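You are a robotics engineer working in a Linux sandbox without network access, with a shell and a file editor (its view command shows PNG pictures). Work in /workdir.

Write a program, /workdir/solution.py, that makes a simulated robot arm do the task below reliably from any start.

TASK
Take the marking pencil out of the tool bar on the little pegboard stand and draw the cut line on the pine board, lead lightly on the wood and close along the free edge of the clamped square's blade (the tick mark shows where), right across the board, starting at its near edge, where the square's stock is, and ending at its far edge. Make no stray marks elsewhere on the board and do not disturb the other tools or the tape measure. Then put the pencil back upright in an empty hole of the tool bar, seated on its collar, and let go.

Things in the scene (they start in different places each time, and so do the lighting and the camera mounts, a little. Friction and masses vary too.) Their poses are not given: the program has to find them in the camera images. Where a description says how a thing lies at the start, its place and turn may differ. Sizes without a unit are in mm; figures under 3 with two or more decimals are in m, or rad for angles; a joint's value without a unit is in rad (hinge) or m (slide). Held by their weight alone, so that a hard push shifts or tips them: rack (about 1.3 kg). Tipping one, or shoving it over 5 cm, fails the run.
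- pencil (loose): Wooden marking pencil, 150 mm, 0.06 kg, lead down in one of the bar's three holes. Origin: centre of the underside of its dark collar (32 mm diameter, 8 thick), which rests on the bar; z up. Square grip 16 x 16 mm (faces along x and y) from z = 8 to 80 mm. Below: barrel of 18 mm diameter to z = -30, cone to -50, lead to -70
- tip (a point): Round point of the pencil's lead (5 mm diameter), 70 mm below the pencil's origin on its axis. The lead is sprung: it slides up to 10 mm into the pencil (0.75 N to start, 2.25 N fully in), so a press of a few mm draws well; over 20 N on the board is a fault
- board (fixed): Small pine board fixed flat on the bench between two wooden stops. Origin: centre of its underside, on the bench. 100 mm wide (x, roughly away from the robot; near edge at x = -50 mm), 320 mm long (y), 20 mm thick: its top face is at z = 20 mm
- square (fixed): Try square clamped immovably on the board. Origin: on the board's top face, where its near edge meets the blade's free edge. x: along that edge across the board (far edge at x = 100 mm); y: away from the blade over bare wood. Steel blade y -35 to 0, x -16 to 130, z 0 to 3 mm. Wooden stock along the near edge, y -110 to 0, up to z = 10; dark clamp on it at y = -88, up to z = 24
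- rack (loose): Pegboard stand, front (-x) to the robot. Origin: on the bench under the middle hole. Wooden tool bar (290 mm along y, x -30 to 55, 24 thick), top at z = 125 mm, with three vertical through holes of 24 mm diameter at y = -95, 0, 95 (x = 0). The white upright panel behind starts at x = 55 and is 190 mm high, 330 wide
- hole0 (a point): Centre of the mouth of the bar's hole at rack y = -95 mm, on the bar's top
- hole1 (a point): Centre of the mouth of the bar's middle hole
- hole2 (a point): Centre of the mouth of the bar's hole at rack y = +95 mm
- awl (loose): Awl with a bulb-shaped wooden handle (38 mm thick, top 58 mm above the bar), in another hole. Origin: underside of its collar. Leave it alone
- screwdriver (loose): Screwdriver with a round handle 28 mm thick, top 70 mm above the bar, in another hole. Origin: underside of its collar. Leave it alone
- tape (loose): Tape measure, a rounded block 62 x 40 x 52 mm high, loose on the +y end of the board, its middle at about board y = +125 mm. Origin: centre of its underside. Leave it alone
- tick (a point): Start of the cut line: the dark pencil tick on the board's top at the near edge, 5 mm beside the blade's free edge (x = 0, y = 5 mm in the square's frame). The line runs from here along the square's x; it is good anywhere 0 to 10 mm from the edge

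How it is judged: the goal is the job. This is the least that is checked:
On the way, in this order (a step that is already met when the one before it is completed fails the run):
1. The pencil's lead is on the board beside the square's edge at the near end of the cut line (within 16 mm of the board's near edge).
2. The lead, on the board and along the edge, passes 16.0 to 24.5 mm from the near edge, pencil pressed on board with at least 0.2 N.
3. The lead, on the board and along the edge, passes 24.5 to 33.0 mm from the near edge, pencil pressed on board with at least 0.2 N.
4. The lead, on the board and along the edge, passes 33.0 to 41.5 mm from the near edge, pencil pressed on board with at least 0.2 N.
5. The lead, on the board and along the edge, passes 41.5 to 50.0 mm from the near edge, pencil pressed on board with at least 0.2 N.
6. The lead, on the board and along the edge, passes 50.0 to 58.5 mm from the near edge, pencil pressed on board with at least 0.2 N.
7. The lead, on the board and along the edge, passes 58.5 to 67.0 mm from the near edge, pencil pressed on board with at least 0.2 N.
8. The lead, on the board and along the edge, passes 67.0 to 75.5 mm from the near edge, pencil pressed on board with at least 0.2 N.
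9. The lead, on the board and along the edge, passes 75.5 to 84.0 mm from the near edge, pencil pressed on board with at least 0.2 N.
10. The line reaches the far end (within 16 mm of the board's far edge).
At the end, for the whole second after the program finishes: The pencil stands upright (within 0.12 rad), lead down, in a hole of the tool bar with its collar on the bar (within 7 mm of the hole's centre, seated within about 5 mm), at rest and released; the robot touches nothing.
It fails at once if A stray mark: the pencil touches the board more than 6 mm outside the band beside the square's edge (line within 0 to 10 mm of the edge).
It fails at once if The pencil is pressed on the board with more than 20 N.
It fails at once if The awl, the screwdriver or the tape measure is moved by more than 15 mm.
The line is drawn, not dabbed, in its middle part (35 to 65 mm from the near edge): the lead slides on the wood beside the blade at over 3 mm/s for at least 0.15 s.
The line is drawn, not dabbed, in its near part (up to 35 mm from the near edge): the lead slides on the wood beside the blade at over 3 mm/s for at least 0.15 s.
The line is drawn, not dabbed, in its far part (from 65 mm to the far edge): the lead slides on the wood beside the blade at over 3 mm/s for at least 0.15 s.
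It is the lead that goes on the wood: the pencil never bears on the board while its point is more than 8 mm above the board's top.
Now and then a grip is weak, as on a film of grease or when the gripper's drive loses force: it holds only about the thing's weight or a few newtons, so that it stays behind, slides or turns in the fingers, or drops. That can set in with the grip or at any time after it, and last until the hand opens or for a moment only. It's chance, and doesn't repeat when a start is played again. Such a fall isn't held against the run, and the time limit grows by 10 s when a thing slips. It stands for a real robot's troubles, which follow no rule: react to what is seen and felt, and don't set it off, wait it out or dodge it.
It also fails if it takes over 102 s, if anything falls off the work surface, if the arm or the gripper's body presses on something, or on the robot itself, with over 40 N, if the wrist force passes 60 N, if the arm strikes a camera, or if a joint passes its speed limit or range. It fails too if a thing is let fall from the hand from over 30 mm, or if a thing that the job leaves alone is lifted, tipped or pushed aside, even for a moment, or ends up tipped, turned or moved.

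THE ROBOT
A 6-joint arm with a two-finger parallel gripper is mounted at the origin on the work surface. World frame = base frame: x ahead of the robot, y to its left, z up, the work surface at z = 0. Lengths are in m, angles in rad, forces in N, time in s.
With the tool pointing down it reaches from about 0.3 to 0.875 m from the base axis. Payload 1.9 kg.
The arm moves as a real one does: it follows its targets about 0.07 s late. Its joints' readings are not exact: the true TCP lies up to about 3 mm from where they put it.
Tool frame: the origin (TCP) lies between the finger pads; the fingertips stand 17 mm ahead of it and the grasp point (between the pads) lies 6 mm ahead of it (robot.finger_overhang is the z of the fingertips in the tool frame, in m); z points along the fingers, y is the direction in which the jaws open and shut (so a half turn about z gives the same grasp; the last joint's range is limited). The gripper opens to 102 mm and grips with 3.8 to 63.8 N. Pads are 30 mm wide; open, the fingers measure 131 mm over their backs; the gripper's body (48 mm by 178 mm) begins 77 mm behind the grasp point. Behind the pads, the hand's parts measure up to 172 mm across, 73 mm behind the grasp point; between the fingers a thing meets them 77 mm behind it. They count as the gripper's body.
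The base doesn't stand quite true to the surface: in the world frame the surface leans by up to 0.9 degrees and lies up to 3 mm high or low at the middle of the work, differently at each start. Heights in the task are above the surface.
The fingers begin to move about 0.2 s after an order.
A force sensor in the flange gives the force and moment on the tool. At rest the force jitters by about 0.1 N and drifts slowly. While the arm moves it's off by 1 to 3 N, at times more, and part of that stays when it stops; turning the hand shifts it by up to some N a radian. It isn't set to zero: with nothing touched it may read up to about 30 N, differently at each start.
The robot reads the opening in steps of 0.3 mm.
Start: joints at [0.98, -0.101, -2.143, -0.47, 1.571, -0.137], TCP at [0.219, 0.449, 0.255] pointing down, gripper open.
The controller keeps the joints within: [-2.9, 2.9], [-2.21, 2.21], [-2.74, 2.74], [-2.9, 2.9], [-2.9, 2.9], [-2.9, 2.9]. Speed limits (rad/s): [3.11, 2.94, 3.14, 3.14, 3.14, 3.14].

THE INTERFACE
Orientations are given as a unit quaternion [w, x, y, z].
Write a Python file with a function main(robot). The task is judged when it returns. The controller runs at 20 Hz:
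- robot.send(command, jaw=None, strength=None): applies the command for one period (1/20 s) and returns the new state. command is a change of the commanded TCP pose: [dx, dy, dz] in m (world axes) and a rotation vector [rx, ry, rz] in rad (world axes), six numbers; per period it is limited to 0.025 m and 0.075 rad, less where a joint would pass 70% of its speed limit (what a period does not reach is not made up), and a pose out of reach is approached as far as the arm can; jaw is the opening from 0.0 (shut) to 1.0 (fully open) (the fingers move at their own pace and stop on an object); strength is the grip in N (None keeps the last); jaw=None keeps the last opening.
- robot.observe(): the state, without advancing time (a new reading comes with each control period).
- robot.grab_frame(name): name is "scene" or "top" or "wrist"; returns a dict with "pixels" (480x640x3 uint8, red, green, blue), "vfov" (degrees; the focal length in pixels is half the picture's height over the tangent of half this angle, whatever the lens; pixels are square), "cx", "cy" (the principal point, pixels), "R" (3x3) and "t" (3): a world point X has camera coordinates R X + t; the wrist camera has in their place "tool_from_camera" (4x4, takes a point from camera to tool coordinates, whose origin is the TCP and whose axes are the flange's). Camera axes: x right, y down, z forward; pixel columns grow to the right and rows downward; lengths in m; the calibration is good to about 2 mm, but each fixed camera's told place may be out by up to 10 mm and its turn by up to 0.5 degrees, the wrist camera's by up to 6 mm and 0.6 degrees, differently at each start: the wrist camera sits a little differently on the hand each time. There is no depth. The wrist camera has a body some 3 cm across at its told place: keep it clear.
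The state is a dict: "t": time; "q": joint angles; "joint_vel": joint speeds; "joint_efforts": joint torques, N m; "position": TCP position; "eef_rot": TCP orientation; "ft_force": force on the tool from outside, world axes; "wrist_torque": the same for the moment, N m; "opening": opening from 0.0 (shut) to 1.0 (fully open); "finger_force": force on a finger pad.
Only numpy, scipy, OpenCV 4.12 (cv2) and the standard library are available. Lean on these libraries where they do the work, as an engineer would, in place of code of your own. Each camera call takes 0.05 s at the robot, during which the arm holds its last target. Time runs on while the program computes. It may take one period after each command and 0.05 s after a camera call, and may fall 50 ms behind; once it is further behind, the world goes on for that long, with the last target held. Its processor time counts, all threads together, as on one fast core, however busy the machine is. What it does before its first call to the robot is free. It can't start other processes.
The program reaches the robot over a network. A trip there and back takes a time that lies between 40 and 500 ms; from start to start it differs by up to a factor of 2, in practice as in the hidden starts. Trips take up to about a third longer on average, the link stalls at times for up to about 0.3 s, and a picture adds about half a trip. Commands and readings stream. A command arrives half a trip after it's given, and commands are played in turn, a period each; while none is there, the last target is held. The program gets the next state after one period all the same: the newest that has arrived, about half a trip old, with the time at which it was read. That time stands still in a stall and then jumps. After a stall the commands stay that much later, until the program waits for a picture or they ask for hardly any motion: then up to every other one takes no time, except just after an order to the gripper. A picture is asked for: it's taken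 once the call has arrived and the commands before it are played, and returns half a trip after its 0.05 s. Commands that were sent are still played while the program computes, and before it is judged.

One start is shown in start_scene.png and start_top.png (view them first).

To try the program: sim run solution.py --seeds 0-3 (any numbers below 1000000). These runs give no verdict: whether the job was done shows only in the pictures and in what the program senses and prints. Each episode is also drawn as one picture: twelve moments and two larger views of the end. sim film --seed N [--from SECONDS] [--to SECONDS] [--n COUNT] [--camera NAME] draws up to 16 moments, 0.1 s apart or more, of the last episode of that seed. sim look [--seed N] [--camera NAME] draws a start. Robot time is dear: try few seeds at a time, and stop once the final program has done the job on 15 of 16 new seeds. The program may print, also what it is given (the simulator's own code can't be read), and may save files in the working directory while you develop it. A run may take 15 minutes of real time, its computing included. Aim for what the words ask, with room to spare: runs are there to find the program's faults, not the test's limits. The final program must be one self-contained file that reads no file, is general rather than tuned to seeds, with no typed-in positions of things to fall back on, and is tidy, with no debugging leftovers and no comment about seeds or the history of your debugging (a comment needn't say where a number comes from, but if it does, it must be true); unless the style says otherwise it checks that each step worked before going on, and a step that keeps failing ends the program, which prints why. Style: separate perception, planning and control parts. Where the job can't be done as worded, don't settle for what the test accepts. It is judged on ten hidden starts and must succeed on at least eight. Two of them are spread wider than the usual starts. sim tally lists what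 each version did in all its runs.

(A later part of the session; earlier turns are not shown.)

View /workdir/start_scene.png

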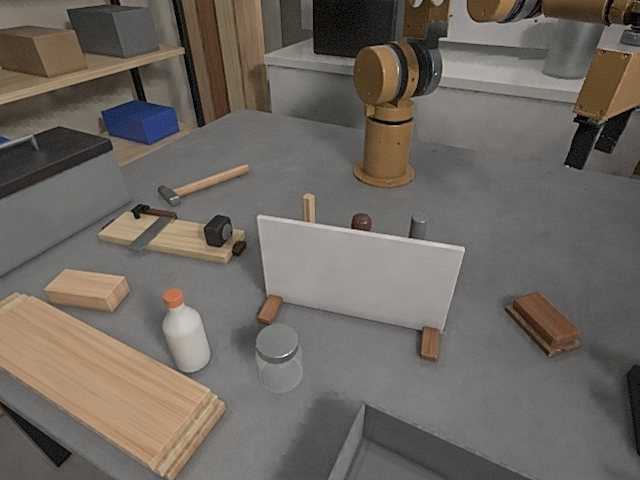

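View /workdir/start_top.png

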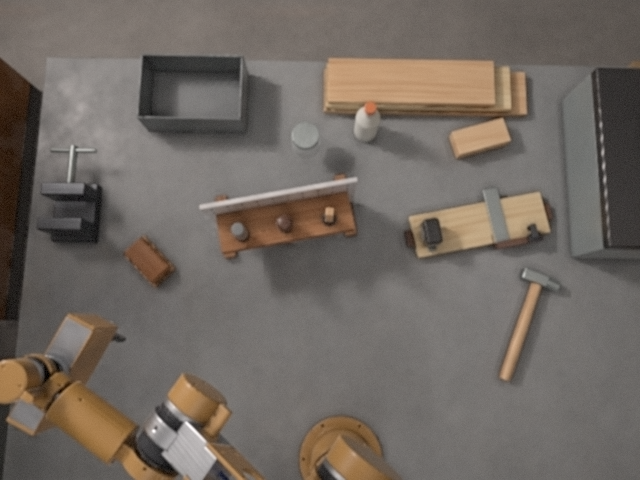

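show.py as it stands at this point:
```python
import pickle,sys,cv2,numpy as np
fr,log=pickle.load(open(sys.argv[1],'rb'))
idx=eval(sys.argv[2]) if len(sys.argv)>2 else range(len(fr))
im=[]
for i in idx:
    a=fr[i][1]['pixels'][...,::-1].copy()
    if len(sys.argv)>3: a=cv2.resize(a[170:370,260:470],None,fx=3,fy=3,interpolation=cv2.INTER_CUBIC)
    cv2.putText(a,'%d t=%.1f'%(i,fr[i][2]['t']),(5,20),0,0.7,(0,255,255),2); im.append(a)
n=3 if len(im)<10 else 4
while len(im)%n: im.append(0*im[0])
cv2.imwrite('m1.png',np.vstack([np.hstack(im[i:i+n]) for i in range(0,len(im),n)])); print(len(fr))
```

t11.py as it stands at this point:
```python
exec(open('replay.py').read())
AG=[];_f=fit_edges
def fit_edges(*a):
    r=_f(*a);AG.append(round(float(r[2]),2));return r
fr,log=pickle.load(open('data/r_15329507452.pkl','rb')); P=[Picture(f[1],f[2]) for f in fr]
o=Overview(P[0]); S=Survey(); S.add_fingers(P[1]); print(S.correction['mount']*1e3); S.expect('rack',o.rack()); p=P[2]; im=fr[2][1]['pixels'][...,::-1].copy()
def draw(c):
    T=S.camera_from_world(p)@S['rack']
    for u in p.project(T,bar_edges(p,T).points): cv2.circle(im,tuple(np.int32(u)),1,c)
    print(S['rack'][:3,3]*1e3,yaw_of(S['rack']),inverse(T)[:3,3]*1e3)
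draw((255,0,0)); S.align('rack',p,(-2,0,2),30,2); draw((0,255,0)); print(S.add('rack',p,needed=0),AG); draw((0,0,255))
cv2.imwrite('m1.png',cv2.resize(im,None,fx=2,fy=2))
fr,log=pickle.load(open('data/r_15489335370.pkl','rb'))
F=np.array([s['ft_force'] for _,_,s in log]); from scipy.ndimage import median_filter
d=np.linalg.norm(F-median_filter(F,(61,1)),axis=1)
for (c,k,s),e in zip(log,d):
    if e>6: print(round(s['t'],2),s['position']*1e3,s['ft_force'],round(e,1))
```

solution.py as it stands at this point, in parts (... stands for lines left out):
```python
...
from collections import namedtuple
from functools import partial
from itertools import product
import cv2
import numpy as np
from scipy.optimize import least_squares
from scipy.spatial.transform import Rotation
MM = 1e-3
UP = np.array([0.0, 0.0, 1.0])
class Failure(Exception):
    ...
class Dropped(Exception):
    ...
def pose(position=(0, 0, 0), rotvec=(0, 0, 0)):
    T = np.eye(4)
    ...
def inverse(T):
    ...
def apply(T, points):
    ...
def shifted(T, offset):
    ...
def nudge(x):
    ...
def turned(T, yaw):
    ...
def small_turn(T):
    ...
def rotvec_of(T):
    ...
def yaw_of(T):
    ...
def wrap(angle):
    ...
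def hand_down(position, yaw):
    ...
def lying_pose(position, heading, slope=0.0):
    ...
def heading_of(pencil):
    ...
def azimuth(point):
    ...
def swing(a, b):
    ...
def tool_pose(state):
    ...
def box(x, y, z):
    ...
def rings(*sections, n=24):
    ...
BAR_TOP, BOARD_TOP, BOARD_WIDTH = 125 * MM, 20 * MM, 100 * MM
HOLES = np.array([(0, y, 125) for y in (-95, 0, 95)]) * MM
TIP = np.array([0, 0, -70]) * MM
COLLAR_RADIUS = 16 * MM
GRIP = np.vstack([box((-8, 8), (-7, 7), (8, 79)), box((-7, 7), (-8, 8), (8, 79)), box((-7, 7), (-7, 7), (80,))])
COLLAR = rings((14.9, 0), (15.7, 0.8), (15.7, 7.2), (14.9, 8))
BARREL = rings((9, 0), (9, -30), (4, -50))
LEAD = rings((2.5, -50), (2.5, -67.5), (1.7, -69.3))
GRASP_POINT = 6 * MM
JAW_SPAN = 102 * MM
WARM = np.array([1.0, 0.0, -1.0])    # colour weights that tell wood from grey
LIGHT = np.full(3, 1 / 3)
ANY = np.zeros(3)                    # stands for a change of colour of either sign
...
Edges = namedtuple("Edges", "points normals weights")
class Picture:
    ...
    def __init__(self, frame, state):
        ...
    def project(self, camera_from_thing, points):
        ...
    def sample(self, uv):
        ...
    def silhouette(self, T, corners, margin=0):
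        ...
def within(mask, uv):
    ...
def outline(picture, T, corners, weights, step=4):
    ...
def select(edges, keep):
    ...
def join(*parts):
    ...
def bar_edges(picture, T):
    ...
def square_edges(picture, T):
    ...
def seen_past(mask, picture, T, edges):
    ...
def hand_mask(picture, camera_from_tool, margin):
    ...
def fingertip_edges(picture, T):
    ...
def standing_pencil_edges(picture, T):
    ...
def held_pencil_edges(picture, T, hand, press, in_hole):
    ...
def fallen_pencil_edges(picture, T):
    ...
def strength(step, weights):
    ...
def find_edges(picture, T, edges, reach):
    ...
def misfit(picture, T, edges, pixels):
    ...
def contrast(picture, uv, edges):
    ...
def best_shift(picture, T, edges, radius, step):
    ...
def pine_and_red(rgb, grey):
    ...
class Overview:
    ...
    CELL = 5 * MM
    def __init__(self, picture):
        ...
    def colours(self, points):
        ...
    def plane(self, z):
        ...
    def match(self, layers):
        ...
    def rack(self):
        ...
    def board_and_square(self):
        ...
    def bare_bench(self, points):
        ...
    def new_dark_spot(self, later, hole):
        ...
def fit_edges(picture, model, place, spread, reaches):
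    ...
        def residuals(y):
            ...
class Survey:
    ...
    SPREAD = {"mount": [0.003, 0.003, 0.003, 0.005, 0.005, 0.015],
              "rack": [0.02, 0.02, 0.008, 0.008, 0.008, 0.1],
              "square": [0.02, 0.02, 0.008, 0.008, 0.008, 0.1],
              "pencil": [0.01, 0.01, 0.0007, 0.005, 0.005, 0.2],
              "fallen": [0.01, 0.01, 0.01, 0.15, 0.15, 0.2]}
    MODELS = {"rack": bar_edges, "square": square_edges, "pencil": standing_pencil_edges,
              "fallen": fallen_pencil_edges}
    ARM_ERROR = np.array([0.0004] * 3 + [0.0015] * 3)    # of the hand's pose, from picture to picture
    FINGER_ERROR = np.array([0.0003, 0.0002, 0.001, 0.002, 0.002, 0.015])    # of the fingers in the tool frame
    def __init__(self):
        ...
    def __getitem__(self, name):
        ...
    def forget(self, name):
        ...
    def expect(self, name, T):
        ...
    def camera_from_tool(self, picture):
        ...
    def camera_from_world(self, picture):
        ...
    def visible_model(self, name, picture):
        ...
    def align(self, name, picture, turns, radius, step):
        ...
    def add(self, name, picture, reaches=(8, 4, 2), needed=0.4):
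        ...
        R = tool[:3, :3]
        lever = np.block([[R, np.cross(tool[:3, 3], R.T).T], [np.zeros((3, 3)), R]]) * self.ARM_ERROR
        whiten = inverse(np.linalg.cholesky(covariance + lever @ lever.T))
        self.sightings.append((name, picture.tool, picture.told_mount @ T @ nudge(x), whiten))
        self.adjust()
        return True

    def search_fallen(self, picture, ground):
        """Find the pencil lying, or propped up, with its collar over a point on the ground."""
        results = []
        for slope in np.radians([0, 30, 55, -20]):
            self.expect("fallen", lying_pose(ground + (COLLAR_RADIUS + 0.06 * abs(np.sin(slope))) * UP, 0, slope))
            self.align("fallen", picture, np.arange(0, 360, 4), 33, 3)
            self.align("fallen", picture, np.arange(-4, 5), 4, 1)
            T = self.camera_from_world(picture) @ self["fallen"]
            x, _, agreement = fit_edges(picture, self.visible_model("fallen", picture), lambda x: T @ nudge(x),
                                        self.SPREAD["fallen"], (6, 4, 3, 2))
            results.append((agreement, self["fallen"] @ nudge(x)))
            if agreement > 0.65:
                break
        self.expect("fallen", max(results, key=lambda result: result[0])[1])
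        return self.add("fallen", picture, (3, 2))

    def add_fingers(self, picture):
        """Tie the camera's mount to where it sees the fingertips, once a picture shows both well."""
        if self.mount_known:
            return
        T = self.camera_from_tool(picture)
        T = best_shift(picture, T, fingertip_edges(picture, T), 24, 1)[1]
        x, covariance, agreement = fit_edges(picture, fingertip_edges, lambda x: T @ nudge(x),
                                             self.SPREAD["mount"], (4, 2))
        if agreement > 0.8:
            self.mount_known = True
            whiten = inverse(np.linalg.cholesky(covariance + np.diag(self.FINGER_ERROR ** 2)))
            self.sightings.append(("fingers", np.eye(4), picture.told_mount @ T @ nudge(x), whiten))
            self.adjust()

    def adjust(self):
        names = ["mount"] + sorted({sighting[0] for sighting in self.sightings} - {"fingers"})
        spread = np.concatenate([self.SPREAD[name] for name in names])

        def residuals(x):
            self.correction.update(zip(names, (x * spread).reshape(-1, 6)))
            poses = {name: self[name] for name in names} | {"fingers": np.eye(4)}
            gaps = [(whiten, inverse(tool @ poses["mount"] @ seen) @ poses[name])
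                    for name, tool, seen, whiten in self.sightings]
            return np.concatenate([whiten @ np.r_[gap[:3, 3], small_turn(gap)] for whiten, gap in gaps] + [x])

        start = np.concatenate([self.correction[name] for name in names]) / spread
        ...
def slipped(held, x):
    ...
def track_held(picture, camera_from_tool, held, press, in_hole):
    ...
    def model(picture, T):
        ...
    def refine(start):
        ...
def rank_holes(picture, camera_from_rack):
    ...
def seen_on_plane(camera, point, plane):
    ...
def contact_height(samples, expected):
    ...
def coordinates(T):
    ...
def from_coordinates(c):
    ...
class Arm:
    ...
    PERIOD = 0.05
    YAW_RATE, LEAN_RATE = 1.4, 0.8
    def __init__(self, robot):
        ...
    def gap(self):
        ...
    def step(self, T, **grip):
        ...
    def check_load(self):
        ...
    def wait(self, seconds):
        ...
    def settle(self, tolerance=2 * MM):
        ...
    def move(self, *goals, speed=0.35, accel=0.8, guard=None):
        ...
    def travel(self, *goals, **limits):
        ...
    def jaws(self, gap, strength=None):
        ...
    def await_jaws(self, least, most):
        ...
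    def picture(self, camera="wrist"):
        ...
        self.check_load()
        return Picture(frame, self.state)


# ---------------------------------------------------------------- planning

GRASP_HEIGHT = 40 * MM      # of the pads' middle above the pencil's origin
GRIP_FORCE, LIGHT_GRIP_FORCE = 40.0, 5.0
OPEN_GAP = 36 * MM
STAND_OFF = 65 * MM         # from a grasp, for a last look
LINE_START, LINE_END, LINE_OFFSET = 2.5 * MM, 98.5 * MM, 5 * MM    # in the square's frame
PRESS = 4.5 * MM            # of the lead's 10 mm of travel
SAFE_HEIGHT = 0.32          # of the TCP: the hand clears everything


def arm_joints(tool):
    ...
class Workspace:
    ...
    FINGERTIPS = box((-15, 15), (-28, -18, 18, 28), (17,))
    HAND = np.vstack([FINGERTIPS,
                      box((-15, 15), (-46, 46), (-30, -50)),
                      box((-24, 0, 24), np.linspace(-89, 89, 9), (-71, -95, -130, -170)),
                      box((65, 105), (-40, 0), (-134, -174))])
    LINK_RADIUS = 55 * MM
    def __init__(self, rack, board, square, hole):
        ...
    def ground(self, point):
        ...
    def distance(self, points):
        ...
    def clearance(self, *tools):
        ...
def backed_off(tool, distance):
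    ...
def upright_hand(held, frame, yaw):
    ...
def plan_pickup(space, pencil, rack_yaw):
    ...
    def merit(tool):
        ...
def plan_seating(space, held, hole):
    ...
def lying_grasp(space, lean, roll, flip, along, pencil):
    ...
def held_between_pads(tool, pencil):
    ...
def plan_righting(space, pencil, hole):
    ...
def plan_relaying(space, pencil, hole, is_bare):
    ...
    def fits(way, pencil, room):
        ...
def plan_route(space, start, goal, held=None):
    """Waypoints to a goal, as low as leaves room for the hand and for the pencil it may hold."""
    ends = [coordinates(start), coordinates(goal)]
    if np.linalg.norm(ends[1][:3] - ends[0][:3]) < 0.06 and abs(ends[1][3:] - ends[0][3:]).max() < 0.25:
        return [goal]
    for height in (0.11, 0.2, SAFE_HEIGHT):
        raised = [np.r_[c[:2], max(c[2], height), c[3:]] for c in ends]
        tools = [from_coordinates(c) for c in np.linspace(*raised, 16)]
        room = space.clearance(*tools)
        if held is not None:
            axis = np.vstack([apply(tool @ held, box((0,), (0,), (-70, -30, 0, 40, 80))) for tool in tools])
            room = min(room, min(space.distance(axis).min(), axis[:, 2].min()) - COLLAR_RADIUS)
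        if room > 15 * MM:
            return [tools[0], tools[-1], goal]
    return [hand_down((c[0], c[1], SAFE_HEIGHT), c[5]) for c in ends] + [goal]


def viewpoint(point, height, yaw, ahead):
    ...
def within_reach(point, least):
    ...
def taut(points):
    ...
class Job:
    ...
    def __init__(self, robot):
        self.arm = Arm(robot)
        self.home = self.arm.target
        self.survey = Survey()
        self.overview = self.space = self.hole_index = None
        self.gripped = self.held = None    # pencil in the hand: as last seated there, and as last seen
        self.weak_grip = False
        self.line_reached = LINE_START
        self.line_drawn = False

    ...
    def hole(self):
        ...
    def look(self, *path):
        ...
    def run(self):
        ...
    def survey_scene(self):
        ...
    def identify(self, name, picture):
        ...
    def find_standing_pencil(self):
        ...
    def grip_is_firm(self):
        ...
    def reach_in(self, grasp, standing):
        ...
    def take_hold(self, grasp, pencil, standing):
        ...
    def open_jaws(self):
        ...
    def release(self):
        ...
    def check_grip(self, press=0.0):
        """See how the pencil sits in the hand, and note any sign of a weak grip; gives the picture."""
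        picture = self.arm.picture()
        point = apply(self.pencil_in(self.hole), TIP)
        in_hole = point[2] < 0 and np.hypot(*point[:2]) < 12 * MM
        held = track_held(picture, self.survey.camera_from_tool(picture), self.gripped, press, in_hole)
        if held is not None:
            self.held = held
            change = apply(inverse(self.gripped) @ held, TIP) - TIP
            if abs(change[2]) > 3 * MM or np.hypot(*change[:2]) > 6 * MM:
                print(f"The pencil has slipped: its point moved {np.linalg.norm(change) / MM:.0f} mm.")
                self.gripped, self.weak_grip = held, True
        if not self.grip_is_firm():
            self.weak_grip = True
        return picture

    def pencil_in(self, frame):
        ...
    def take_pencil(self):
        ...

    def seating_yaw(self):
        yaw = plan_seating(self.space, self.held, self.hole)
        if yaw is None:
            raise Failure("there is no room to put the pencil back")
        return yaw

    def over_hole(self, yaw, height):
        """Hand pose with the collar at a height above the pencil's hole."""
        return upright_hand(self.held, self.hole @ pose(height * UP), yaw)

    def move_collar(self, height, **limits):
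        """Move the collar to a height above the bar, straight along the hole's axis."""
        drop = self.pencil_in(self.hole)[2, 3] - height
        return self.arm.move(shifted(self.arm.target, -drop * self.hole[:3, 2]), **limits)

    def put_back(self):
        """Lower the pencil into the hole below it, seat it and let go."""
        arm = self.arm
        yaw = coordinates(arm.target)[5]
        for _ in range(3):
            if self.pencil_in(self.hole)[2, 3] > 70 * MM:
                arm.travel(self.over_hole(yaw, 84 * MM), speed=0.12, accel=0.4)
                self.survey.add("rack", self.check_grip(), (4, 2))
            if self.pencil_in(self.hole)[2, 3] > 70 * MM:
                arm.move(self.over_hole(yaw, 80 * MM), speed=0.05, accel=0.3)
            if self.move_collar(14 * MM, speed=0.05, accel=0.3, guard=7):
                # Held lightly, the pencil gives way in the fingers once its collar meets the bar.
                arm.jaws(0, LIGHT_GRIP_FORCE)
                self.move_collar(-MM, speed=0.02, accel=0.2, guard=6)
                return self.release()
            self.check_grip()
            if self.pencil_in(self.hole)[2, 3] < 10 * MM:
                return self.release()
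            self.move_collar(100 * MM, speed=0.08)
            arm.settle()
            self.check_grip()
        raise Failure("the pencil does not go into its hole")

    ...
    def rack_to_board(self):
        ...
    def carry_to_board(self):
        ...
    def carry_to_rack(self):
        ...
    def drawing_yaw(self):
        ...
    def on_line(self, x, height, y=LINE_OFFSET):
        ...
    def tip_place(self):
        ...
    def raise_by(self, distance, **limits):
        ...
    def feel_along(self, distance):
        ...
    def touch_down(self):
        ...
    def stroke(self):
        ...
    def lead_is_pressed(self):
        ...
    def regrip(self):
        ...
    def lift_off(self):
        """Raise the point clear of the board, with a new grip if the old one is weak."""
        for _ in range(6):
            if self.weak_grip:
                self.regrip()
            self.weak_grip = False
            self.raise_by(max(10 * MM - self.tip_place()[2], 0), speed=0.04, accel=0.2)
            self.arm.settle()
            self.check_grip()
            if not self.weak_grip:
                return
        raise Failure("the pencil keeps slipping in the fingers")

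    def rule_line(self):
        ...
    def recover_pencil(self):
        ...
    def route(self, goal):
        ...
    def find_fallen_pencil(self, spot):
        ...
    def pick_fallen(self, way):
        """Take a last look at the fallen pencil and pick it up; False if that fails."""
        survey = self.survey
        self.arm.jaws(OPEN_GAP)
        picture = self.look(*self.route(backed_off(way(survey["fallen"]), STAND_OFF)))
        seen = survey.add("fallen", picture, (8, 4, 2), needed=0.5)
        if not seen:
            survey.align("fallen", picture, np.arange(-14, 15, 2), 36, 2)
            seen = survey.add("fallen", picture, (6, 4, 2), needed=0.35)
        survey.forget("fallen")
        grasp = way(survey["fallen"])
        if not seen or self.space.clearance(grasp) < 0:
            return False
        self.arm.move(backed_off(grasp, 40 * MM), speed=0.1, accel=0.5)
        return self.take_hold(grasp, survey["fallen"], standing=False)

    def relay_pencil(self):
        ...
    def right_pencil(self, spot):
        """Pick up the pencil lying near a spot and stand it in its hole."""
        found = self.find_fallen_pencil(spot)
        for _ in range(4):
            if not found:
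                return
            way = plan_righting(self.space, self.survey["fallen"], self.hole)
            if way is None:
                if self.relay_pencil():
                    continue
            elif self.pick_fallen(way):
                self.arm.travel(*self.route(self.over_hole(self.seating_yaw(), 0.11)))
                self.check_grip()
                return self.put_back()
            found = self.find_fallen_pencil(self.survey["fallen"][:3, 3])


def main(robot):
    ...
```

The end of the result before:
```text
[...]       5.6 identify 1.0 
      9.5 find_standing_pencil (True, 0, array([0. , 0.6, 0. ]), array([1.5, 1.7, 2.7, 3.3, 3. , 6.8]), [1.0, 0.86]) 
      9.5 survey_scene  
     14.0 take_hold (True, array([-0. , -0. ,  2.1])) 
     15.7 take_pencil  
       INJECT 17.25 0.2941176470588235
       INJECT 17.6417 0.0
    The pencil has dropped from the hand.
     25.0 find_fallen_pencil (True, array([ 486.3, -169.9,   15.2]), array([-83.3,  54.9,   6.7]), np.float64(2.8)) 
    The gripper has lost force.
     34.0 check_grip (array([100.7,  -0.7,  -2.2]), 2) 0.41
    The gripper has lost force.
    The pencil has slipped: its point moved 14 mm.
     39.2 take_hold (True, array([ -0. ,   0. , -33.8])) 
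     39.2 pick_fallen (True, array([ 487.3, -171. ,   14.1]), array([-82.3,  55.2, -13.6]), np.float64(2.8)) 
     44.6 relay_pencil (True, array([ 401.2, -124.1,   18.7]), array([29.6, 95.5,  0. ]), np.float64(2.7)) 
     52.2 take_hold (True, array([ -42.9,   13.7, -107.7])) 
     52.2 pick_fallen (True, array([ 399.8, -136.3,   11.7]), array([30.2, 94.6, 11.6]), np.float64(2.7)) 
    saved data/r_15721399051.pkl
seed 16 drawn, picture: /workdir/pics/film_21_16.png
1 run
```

```bash
cd /workdir; python3 -c "
import pickle,numpy as np
np.set_printoptions(suppress=True,precision=2,linewidth=170)
fr,log=pickle.load(open('data/r_15721399051.pkl','rb'))
for c,k,s in log:
  if 52<s['t'] and (k or int(s['t']*20)%4==0 or s['t']>58.1): print(round(s['t'],2),k,s['position']*1e3,s['q'],s['ft_force'],round(s['opening']*102,1))
print([round(f[2]['t'],1) for f in fr])
"; sim film --seed 16 --from 52 --to 58.4 --n 8; python3 show.py data/r_15721399051.pkl "[-4,-3,-2]";cp m1.png m2.png; python3 show.py data/r_15666660670.pkl "[-8,-7,-6,-5,-4,-3]"
```

View /workdir/pics/film_21_16.png

View /workdir/m1.png

```text
52.62 {} [416.08 -84.92  42.4 ] [-0.01  0.47 -2.39 -0.99  0.83  1.99] [3.37 5.78 2.34] 16.4
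52.82 {} [414.85 -84.89  46.23] [-0.01  0.45 -2.39 -0.97  0.83  1.99] [3.2  5.53 1.72] 16.4
53.02 {} [414.62 -84.89  73.71] [-0.01  0.34 -2.39 -0.87  0.83  1.99] [2.85 6.13 0.72] 16.4
53.23 {} [414.73 -84.44 124.57] [-0.01  0.16 -2.37 -0.67  0.83  1.98] [3.61 5.61 2.15] 16.4
53.42 {} [417.   -78.57 173.31] [ 0.    0.01 -2.31 -0.45  0.85  1.94] [1.53 6.66 3.41] 16.4
53.62 {} [420.86 -61.2  205.62] [ 0.02 -0.05 -2.22 -0.25  0.9   1.83] [2.08 6.4  3.41] 16.4
53.83 {} [426.25 -33.2  220.09] [ 0.05 -0.04 -2.1  -0.09  0.98  1.63] [0.62 5.45 3.77] 16.4
54.02 {} [431.88  -4.09 229.7 ] [ 0.08 -0.01 -2.    0.04  1.07  1.42] [0.41 5.99 5.33] 16.4
54.23 {} [437.74  24.92 240.07] [ 0.11  0.03 -1.89  0.14  1.15  1.2 ] [-0.65  3.53  5.25] 16.4
54.42 {} [443.58  53.94 250.42] [ 0.13  0.08 -1.78  0.24  1.24  0.97] [-0.69  4.13  8.01] 16.4
54.62 {} [449.45  82.95 260.8 ] [ 0.15  0.13 -1.68  0.33  1.33  0.73] [-0.61  2.99  7.93] 16.4
54.83 {} [455.32 111.96 271.19] [ 0.17  0.18 -1.57  0.42  1.41  0.5 ] [-0.98  1.06  8.18] 16.4
55.02 {} [460.88 138.71 280.66] [ 0.19  0.23 -1.47  0.49  1.49  0.27] [-0.68  1.54  8.55] 16.4
55.23 {} [465.25 159.67 287.79] [ 0.2   0.28 -1.4   0.55  1.55  0.1 ] [0.03 1.12 7.15] 16.4
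55.42 {} [466.93 168.1  290.77] [ 0.21  0.29 -1.36  0.57  1.58  0.03] [0.16 0.2  7.96] 16.4
56.23 {} [467.55 169.45 291.08] [ 0.21  0.3  -1.36  0.58  1.58  0.02] [0.07 0.51 7.8 ] 16.4
56.42 {} [467.73 169.6  289.53] [ 0.21  0.3  -1.36  0.57  1.58  0.02] [0.5  0.69 7.84] 16.4
56.62 {} [466.85 169.74 277.38] [ 0.21  0.3  -1.39  0.54  1.58  0.01] [0.83 0.84 8.05] 16.4
56.83 {} [466.25 168.96 265.43] [ 0.2   0.31 -1.42  0.51  1.58  0.01] [1.06 0.75 7.99] 16.4
57.62 {} [466.74 168.72 264.48] [ 0.2   0.31 -1.42  0.51  1.58  0.01] [0.62 0.79 8.74] 16.4
57.81 {} [467.42 168.77 262.48] [ 0.2   0.31 -1.42  0.51  1.58  0.01] [0.3 0.4 9. ] 16.4
58.01 {} [468.56 168.85 260.21] [ 0.2   0.32 -1.42  0.5   1.58  0.02] [0.23 0.49 9.04] 16.4
58.12 {} [468.44 168.8  256.45] [ 0.2   0.32 -1.43  0.49  1.58  0.02] [ 0.29 -0.45  8.84] 16.4
58.17 {} [468.16 168.73 253.81] [ 0.2   0.32 -1.43  0.49  1.58  0.02] [ 0.69 -0.46  9.34] 16.4
58.22 {} [467.9  168.69 251.03] [ 0.2   0.32 -1.44  0.48  1.58  0.02] [0.88 0.3  8.38] 16.4
58.27 {} [468.18 168.84 249.36] [ 0.2   0.32 -1.44  0.47  1.58  0.02] [-3.34 -1.18 54.76] 16.4
58.31 {} [469.8  169.23 249.35] [ 0.2   0.32 -1.44  0.47  1.58  0.02] [-1.17 -0.4  49.48] 16.4
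[0.2, 0.8, 2.7, 5.6, 6.9, 9.5, 10.9, 14.0, 15.7, 21.8, 25.0, 29.0, 34.0, 39.2, 47.0, 52.2, 55.8, 57.2]
picture: /workdir/pics/part_2_16.png
18
31
```

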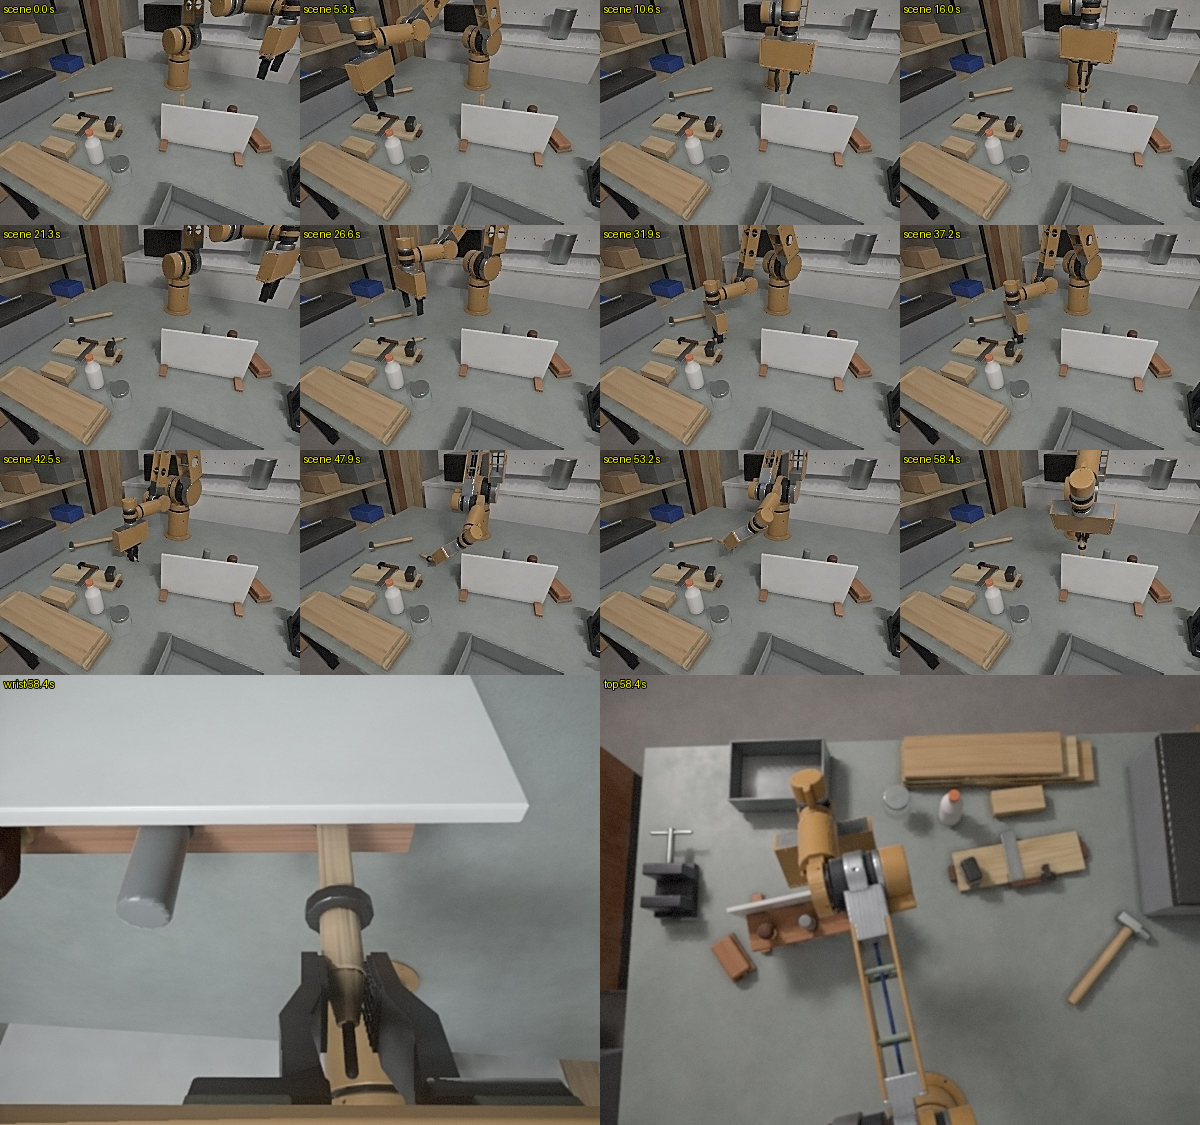

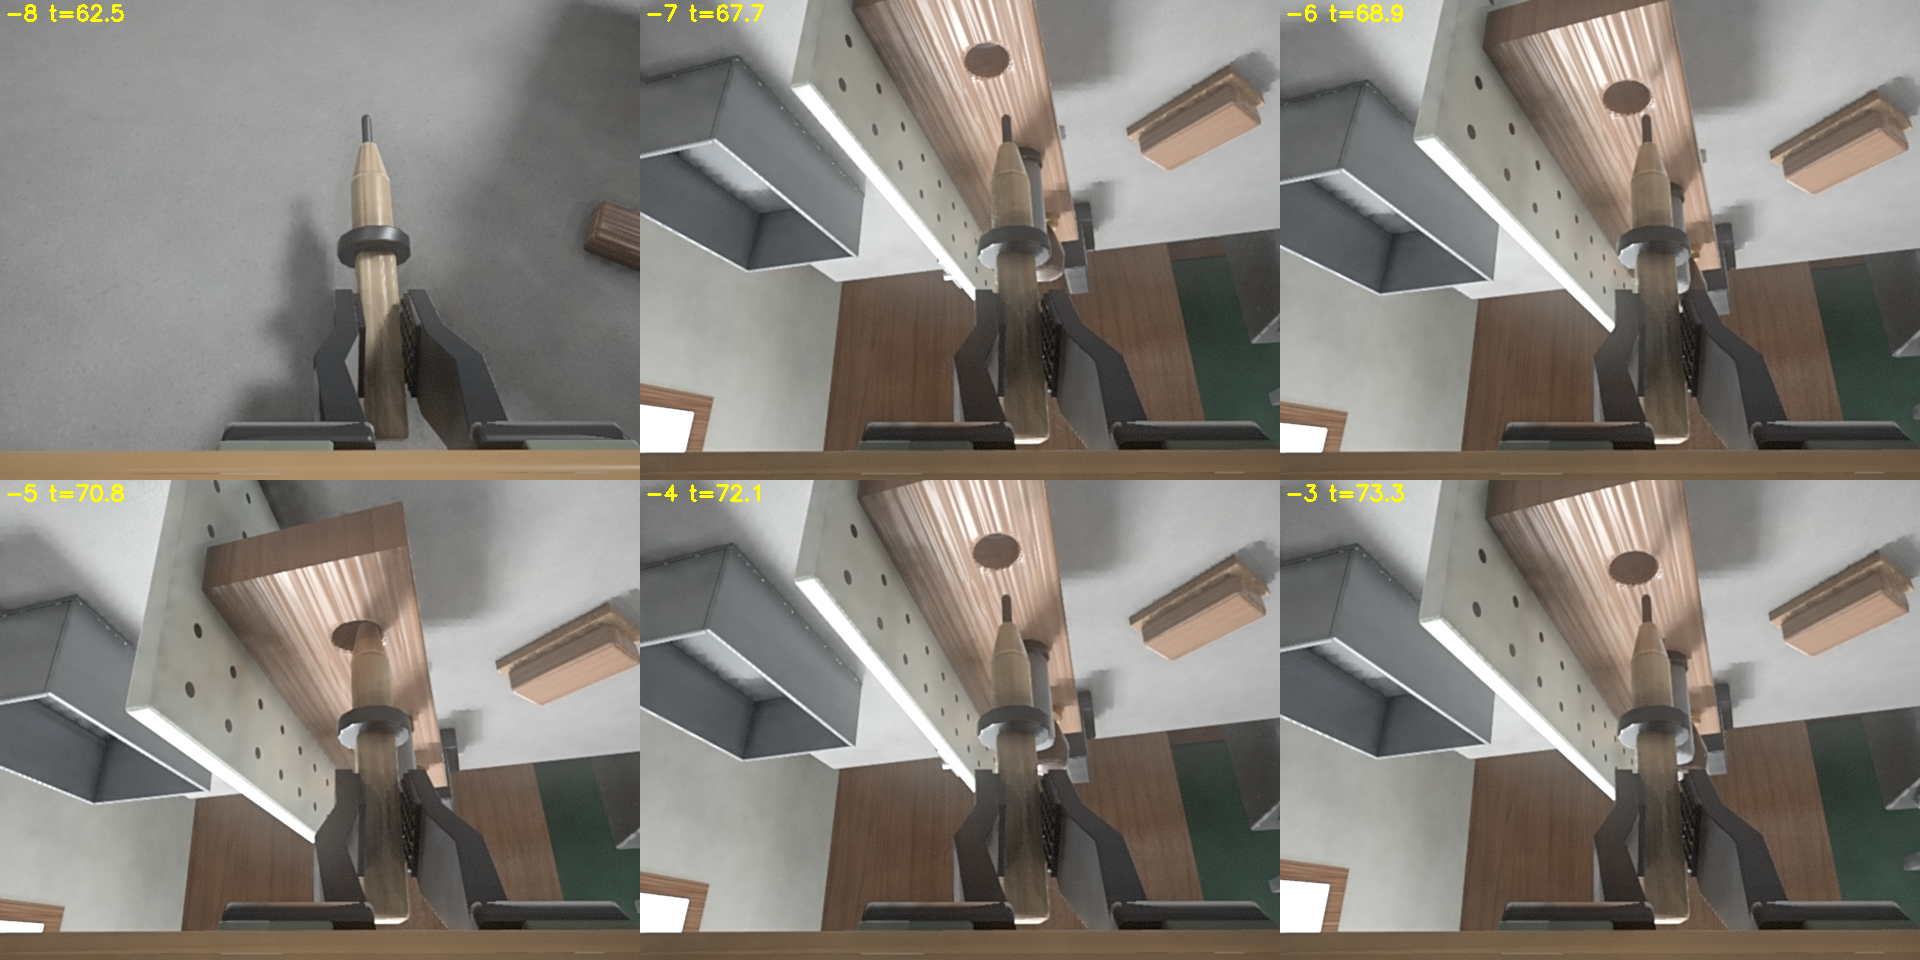

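```bash
cd /workdir; python3 - <<'E'
s=open('solution.py').read()
def rep(a,b):
    global s
    assert s.count(a)==1,(s.count(a),a); s=s.replace(a,b)
def sect(a,b,new):
    global s
    i=s.index(a); j=s.index(b,i); s=s[:i]+new+s[j:]
sect('    def search_fallen','    def add_fingers','''    def search_fallen(self, picture, ground):
        """Find the pencil lying, or propped up, with its collar over a point on the ground."""
        camera, model, results = self.camera_from_world(picture), self.visible_model("fallen", picture), []
        for slope in np.radians([0, 30, 55, -20]):
            self.expect("fallen", lying_pose(ground + (COLLAR_RADIUS + 0.06 * abs(np.sin(slope))) * UP, 0, slope))
            self.align("fallen", picture, np.arange(0, 360, 4), 33, 3)
            rough = self["fallen"]
            for end_for_end in (0, 180):
                self.expect("fallen", rough)
                self.align("fallen", picture, end_for_end + np.arange(-5, 6), 15, 1)
                T = camera @ self["fallen"]
                x, _, agreement = fit_edges(picture, model, lambda x: T @ nudge(x), self.SPREAD["fallen"], (6, 4, 3, 2))
                results.append((agreement, self["fallen"] @ nudge(x)))
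            agreement, best = max(results, key=lambda result: result[0])
            if agreement > 0.7:
                break
        self.expect("fallen", best)
        return self.add("fallen", picture, (3, 2))

    def sight_hole(self, picture, centre, held):
        """The empty hole's pose as this one picture has it, free of the arm's own errors."""
        rack = self.camera_from_world(picture) @ self["rack"]
        pencil = self.camera_from_tool(picture) @ held
        hidden = hand_mask(picture, self.camera_from_tool(picture), 6)
        for solid in (GRIP, COLLAR, BARREL, LEAD):
            hidden |= picture.silhouette(pencil, solid, 3)

        def model(picture, T):
            rim = outline(picture, T, rings((12, 0)) + centre, ANY, 1.5)
            return seen_past(hidden, picture, T, join(rim, bar_edges(picture, T)))

        start = best_shift(picture, rack, model(picture, rack), 10, 1)[1] @ pose(centre)
        x, _, agreement = fit_edges(picture, model, lambda x: start @ nudge(x) @ pose(-centre),
                                    [0.003, 0.003, 0.0015, 0.004, 0.004, 0.01], (4, 3, 2))
        return inverse(self.camera_from_world(picture)) @ (start @ nudge(x) if agreement > 0.45 else rack @ pose(centre))

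''')
rep('''    def over_hole(self, yaw, height):
        """Hand pose with the collar at a height above the pencil's hole."""
        return upright_hand(self.held, self.hole @ pose(height * UP), yaw)
''','''    def over_hole(self, yaw, height):
        """Hand pose with the collar at a height above the pencil's hole."""
        return upright_hand(self.held, self.hole @ pose(height * UP), yaw)
''')
rep('''                arm.travel(self.over_hole(yaw, 84 * MM), speed=0.12, accel=0.4)
                self.survey.add("rack", self.check_grip(), (4, 2))
            if self.pencil_in(self.hole)[2, 3] > 70 * MM:
                arm.move(self.over_hole(yaw, 80 * MM), speed=0.05, accel=0.3)
            if self.move_collar(14 * MM, speed=0.05, accel=0.3, guard=7):
''','''                arm.travel(self.over_hole(yaw, 90 * MM), speed=0.12, accel=0.4)
                picture = self.check_grip()
                hole = self.survey.sight_hole(picture, HOLES[self.hole_index], self.held)
                if self.pencil_in(hole)[2, 3] > 70 * MM:
                    arm.move(upright_hand(self.held, hole @ pose(78 * MM * UP), yaw), speed=0.05, accel=0.3)
            if slanted:
                arm.jaws(0, SLANTED_GRIP_FORCE)
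            if self.move_collar(14 * MM, speed=0.03 if slanted else 0.05, accel=0.3, guard=7):
''')
rep('''        yaw = coordinates(arm.target)[5]
        for _ in range(3):''','''        yaw = coordinates(arm.target)[5]
        slanted = abs(self.held[2, 2]) < np.cos(0.25)
        for _ in range(3):''')
rep('''                return self.release()
            self.check_grip()
''','''                return self.release()
            arm.jaws(0, GRIP_FORCE)
            arm.wait(0.3)
            self.check_grip()
''')
rep('GRIP_FORCE, LIGHT_GRIP_FORCE = 40.0, 5.0','''GRIP_FORCE = 40.0
SLANTED_GRIP_FORCE = 14.0   # lets a pencil picked off the bench yield to the hole's rim
LIGHT_GRIP_FORCE = 5.0''')
rep('''        if held is not None:
            self.held = held
''','''        self.held_in_sight = held is not None
        if self.held_in_sight:
            self.held = held
''')
rep('''        self.weak_grip = False
        self.line_reached''','''        self.held_in_sight = self.weak_grip = False
        self.line_reached''')
rep('''            elif self.pick_fallen(way):
                self.arm.travel(*self.route(self.over_hole(self.seating_yaw(), 0.11)))
                self.check_grip()
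                return self.put_back()
''','''            elif self.pick_fallen(way):
                if self.held_in_sight:
                    self.arm.travel(*self.route(self.over_hole(self.seating_yaw(), 0.11)))
                    self.check_grip()
                    return self.put_back()
                self.arm.move(shifted(self.arm.target, -12 * MM * UP), speed=0.02, guard=5)
                self.release()
''')
rep('(6, 4, 2), needed=0.35)','(6, 4, 2), needed=0.45)')
open('solution.py','w').write(s)
E
cat > t12.py <<'E'
exec(open('replay.py').read())
AG=[];_f=fit_edges
def fit_edges(*a):
    r=_f(*a);AG.append(round(float(r[2]),2));return r
def ld(fn):
    fr,log=pickle.load(open(fn,'rb')); P=[Picture(f[1],f[2]) for f in fr]
    o=Overview(P[0]); S=Survey(); S.expect('rack',o.rack()); b,sq=o.board_and_square(); S.expect('square',sq)
    [S.add_fingers(P[i]) for i in (1,2,3)]; S.align('rack',P[2],(-2,0,2),30,2); S.add('rack',P[2]); h=rank_holes(P[2],S.camera_from_world(P[2])@S['rack'])[0]
    S.align('square',P[3],(-2,0,2),30,2); [S.add('square',P[i]) for i in (3,4)]; S.add('rack',P[5],(4,2))
    W=Workspace(S['rack'],S['square']@inverse(sq)@b,S['square'],h)
    return fr,P,o,S,W,h
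for fn in ('data/r_15721399051.pkl','data/r_15666660670.pkl','data/r_15652108372.pkl','data/r_15489335370.pkl','data/r_15196652774.pkl'):
    fr,P,o,S,W,h=ld(fn); i=[k for k,f in enumerate(fr) if f[0]=='top'][1]; hole=S['rack']@pose(HOLES[h])
    AG.clear(); t=time.process_time(); ok=S.search_fallen(P[i+1],W.ground(o.new_dark_spot(P[i],hole))); print(fn,ok,AG,S['fallen'][:3,3]*1e3,S['fallen'][:3,2]*100,round(time.process_time()-t,2)); S.forget('fallen')
    for k,p in enumerate(P):
        if fr[k][0]=='wrist' and p.gap<0.022 and k>7 and np.linalg.norm(p.tool[:2,3]-hole[:2,3])<0.03 and p.tool[2,3]>0.25:
            held=inverse(p.tool)@pose(np.r_[hole[:2,3],p.tool[2,3]-0.05]); held=held_between_pads(p.tool,p.tool@held); held=track_held(p,S.camera_from_tool(p),held,0,False)
            if held is None: print('  ',k,'unseen'); continue
            a=AG[-1]; H=S.sight_hole(p,HOLES[h],held); print('  ',k,round(fr[k][2]['t'],1),'lean',round(np.degrees(np.arccos(-p.tool[2,2]))),AG[-1],'hole',(inverse(hole)@H)[:3,3]*1e3,'tip',apply(inverse(H)@p.tool@held,TIP)*1e3,apply(held,TIP)*1e3)
E
OMP_NUM_THREADS=1 python3 t12.py
```

```text
data/r_15721399051.pkl True [0.44, 0.84, 0.84] [ 481.6 -166.9   14.3] [ 81.7 -56.2  12.9] 1.09
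   8 15.7 lean 0 0.85 hole [0.3 0.7 0.9] tip [-1.3 -0.2 24.3] [ -1.8   1.1 116.5]
   16 55.8 lean 38 0.83 hole [0.7 0.1 2.3] tip [ 9.6 -0.4 40.7] [74.2  0.6 97.9]
   17 57.2 lean 38 0.61 hole [-0.6 -0.6  0.7] tip [ 0.6  1.  12.8] [ 68.5   0.3 105.6]
data/r_15666660670.pkl True [0.72, 0.45, 0.72] [471.6 103.   17.3] [23.7 96.7 -8.7] 1.0
   8 14.8 lean 0 0.82 hole [0.7 1.  1.4] tip [-1.6 -0.6 24.4] [ -0.5   0.8 117. ]
   24 67.7 lean 46 0.84 hole [ 8.8 -1.   1.8] tip [-8.3  0.3 40. ] [74.4 -0.4 93.3]
   25 68.9 lean 46 0.74 hole [ 9.  -1.2  2. ] tip [-8.7  3.3 11.2] [74.3 -0.4 93.9]
   27 72.1 lean 46 0.96 hole [ 4.7 -1.3  1.9] tip [-3.1  2.5 28.1] [74.4 -0.5 91.4]
   28 73.3 lean 49 0.97 hole [ 5.1 -1.   2.2] tip [-4.3  7.1 12.2] [74.4 -0.5 91.4]
data/r_15652108372.pkl True [0.8, 0.49, 0.79] [387.1  37.8  20. ] [-30.6  95.1   4.7] 1.0
   8 15.5 lean 0 0.83 hole [-0.   0.1 -0. ] tip [-1.5 -0.7 25. ] [ -2.3   0.6 117.6]
   22 54.4 lean 48 0.93 hole [ 0.5 -0.5  2.2] tip [-0.8 -0.9 39.3] [82.1 -0.2 89.2]
   23 55.7 lean 48 0.86 hole [ 0.9 -0.2  2.1] tip [-1.  -0.9 13. ] [81.7 -0.2 89.7]
data/r_15489335370.pkl True [0.81, 0.46, 0.82] [ 530.9 -185.4   12. ] [81.6 57.4  6.2] 1.03
   9 17.7 lean 0 0.9 hole [ 0.2 -0.3  1.4] tip [-1.4 -0.8 24.4] [ -2.2  -0.3 118.6]
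   19 47.9 lean 42 0.77 hole [0.6 0.5 1.4] tip [ 1.8  0.2 35.8] [79.3 -1.1 91.3]
   20 48.9 lean 46 0.53 hole [0.2 0.1 0.8] tip [-2.6  0.   9.3] [79.6 -1.1 91.4]
   24 61.7 lean 0 0.86 hole [-2.2  0.6  1.6] tip [-3.2 -1.2 25.6] [ -2.2  -0.2 115.2]
   32 80.3 lean 1 0.86 hole [-2.2  0.6  1.7] tip [ 0.7 -1.1 32.9] [ -2.4   0.1 117.5]
   33 81.2 lean 1 0.86 hole [-1.9  0.7  1.8] tip [ 0.9 -0.7 11.3] [ -2.4  -0.  117.9]
data/r_15196652774.pkl True [0.92, 0.49, 0.93] [366.8  30.   10. ] [-20.3 -97.9   2.1] 0.74
   8 15.0 lean 0 0.87 hole [0.3 0.1 0.8] tip [-0.6  0.2 23.8] [ -0.2   0.8 118. ]
   12 34.3 lean 41 0.75 hole [-0.   0.6  2.2] tip [ 0.2 -0.7 38.3] [ 75.1   2.2 101.4]
   13 35.4 lean 41 0.59 hole [-0.4  0.8  1.6] tip [ 1.8 -0.5 12.4] [ 75.8   2.1 100.7]
   17 48.3 lean 0 0.91 hole [0.1 0.4 0.4] tip [ 0.6  0.7 23.8] [ -0.4   0.5 119.2]
   26 69.6 lean 0 0.88 hole [0.4 0.3 1. ] tip [-0.8 -0.3 33.5] [ -0.6   0.8 117.9]
   27 70.6 lean 0 0.89 hole [0.4 0.4 0.9] tip [-0.5 -0.1 12.6] [ -0.6   0.8 118.3]
```

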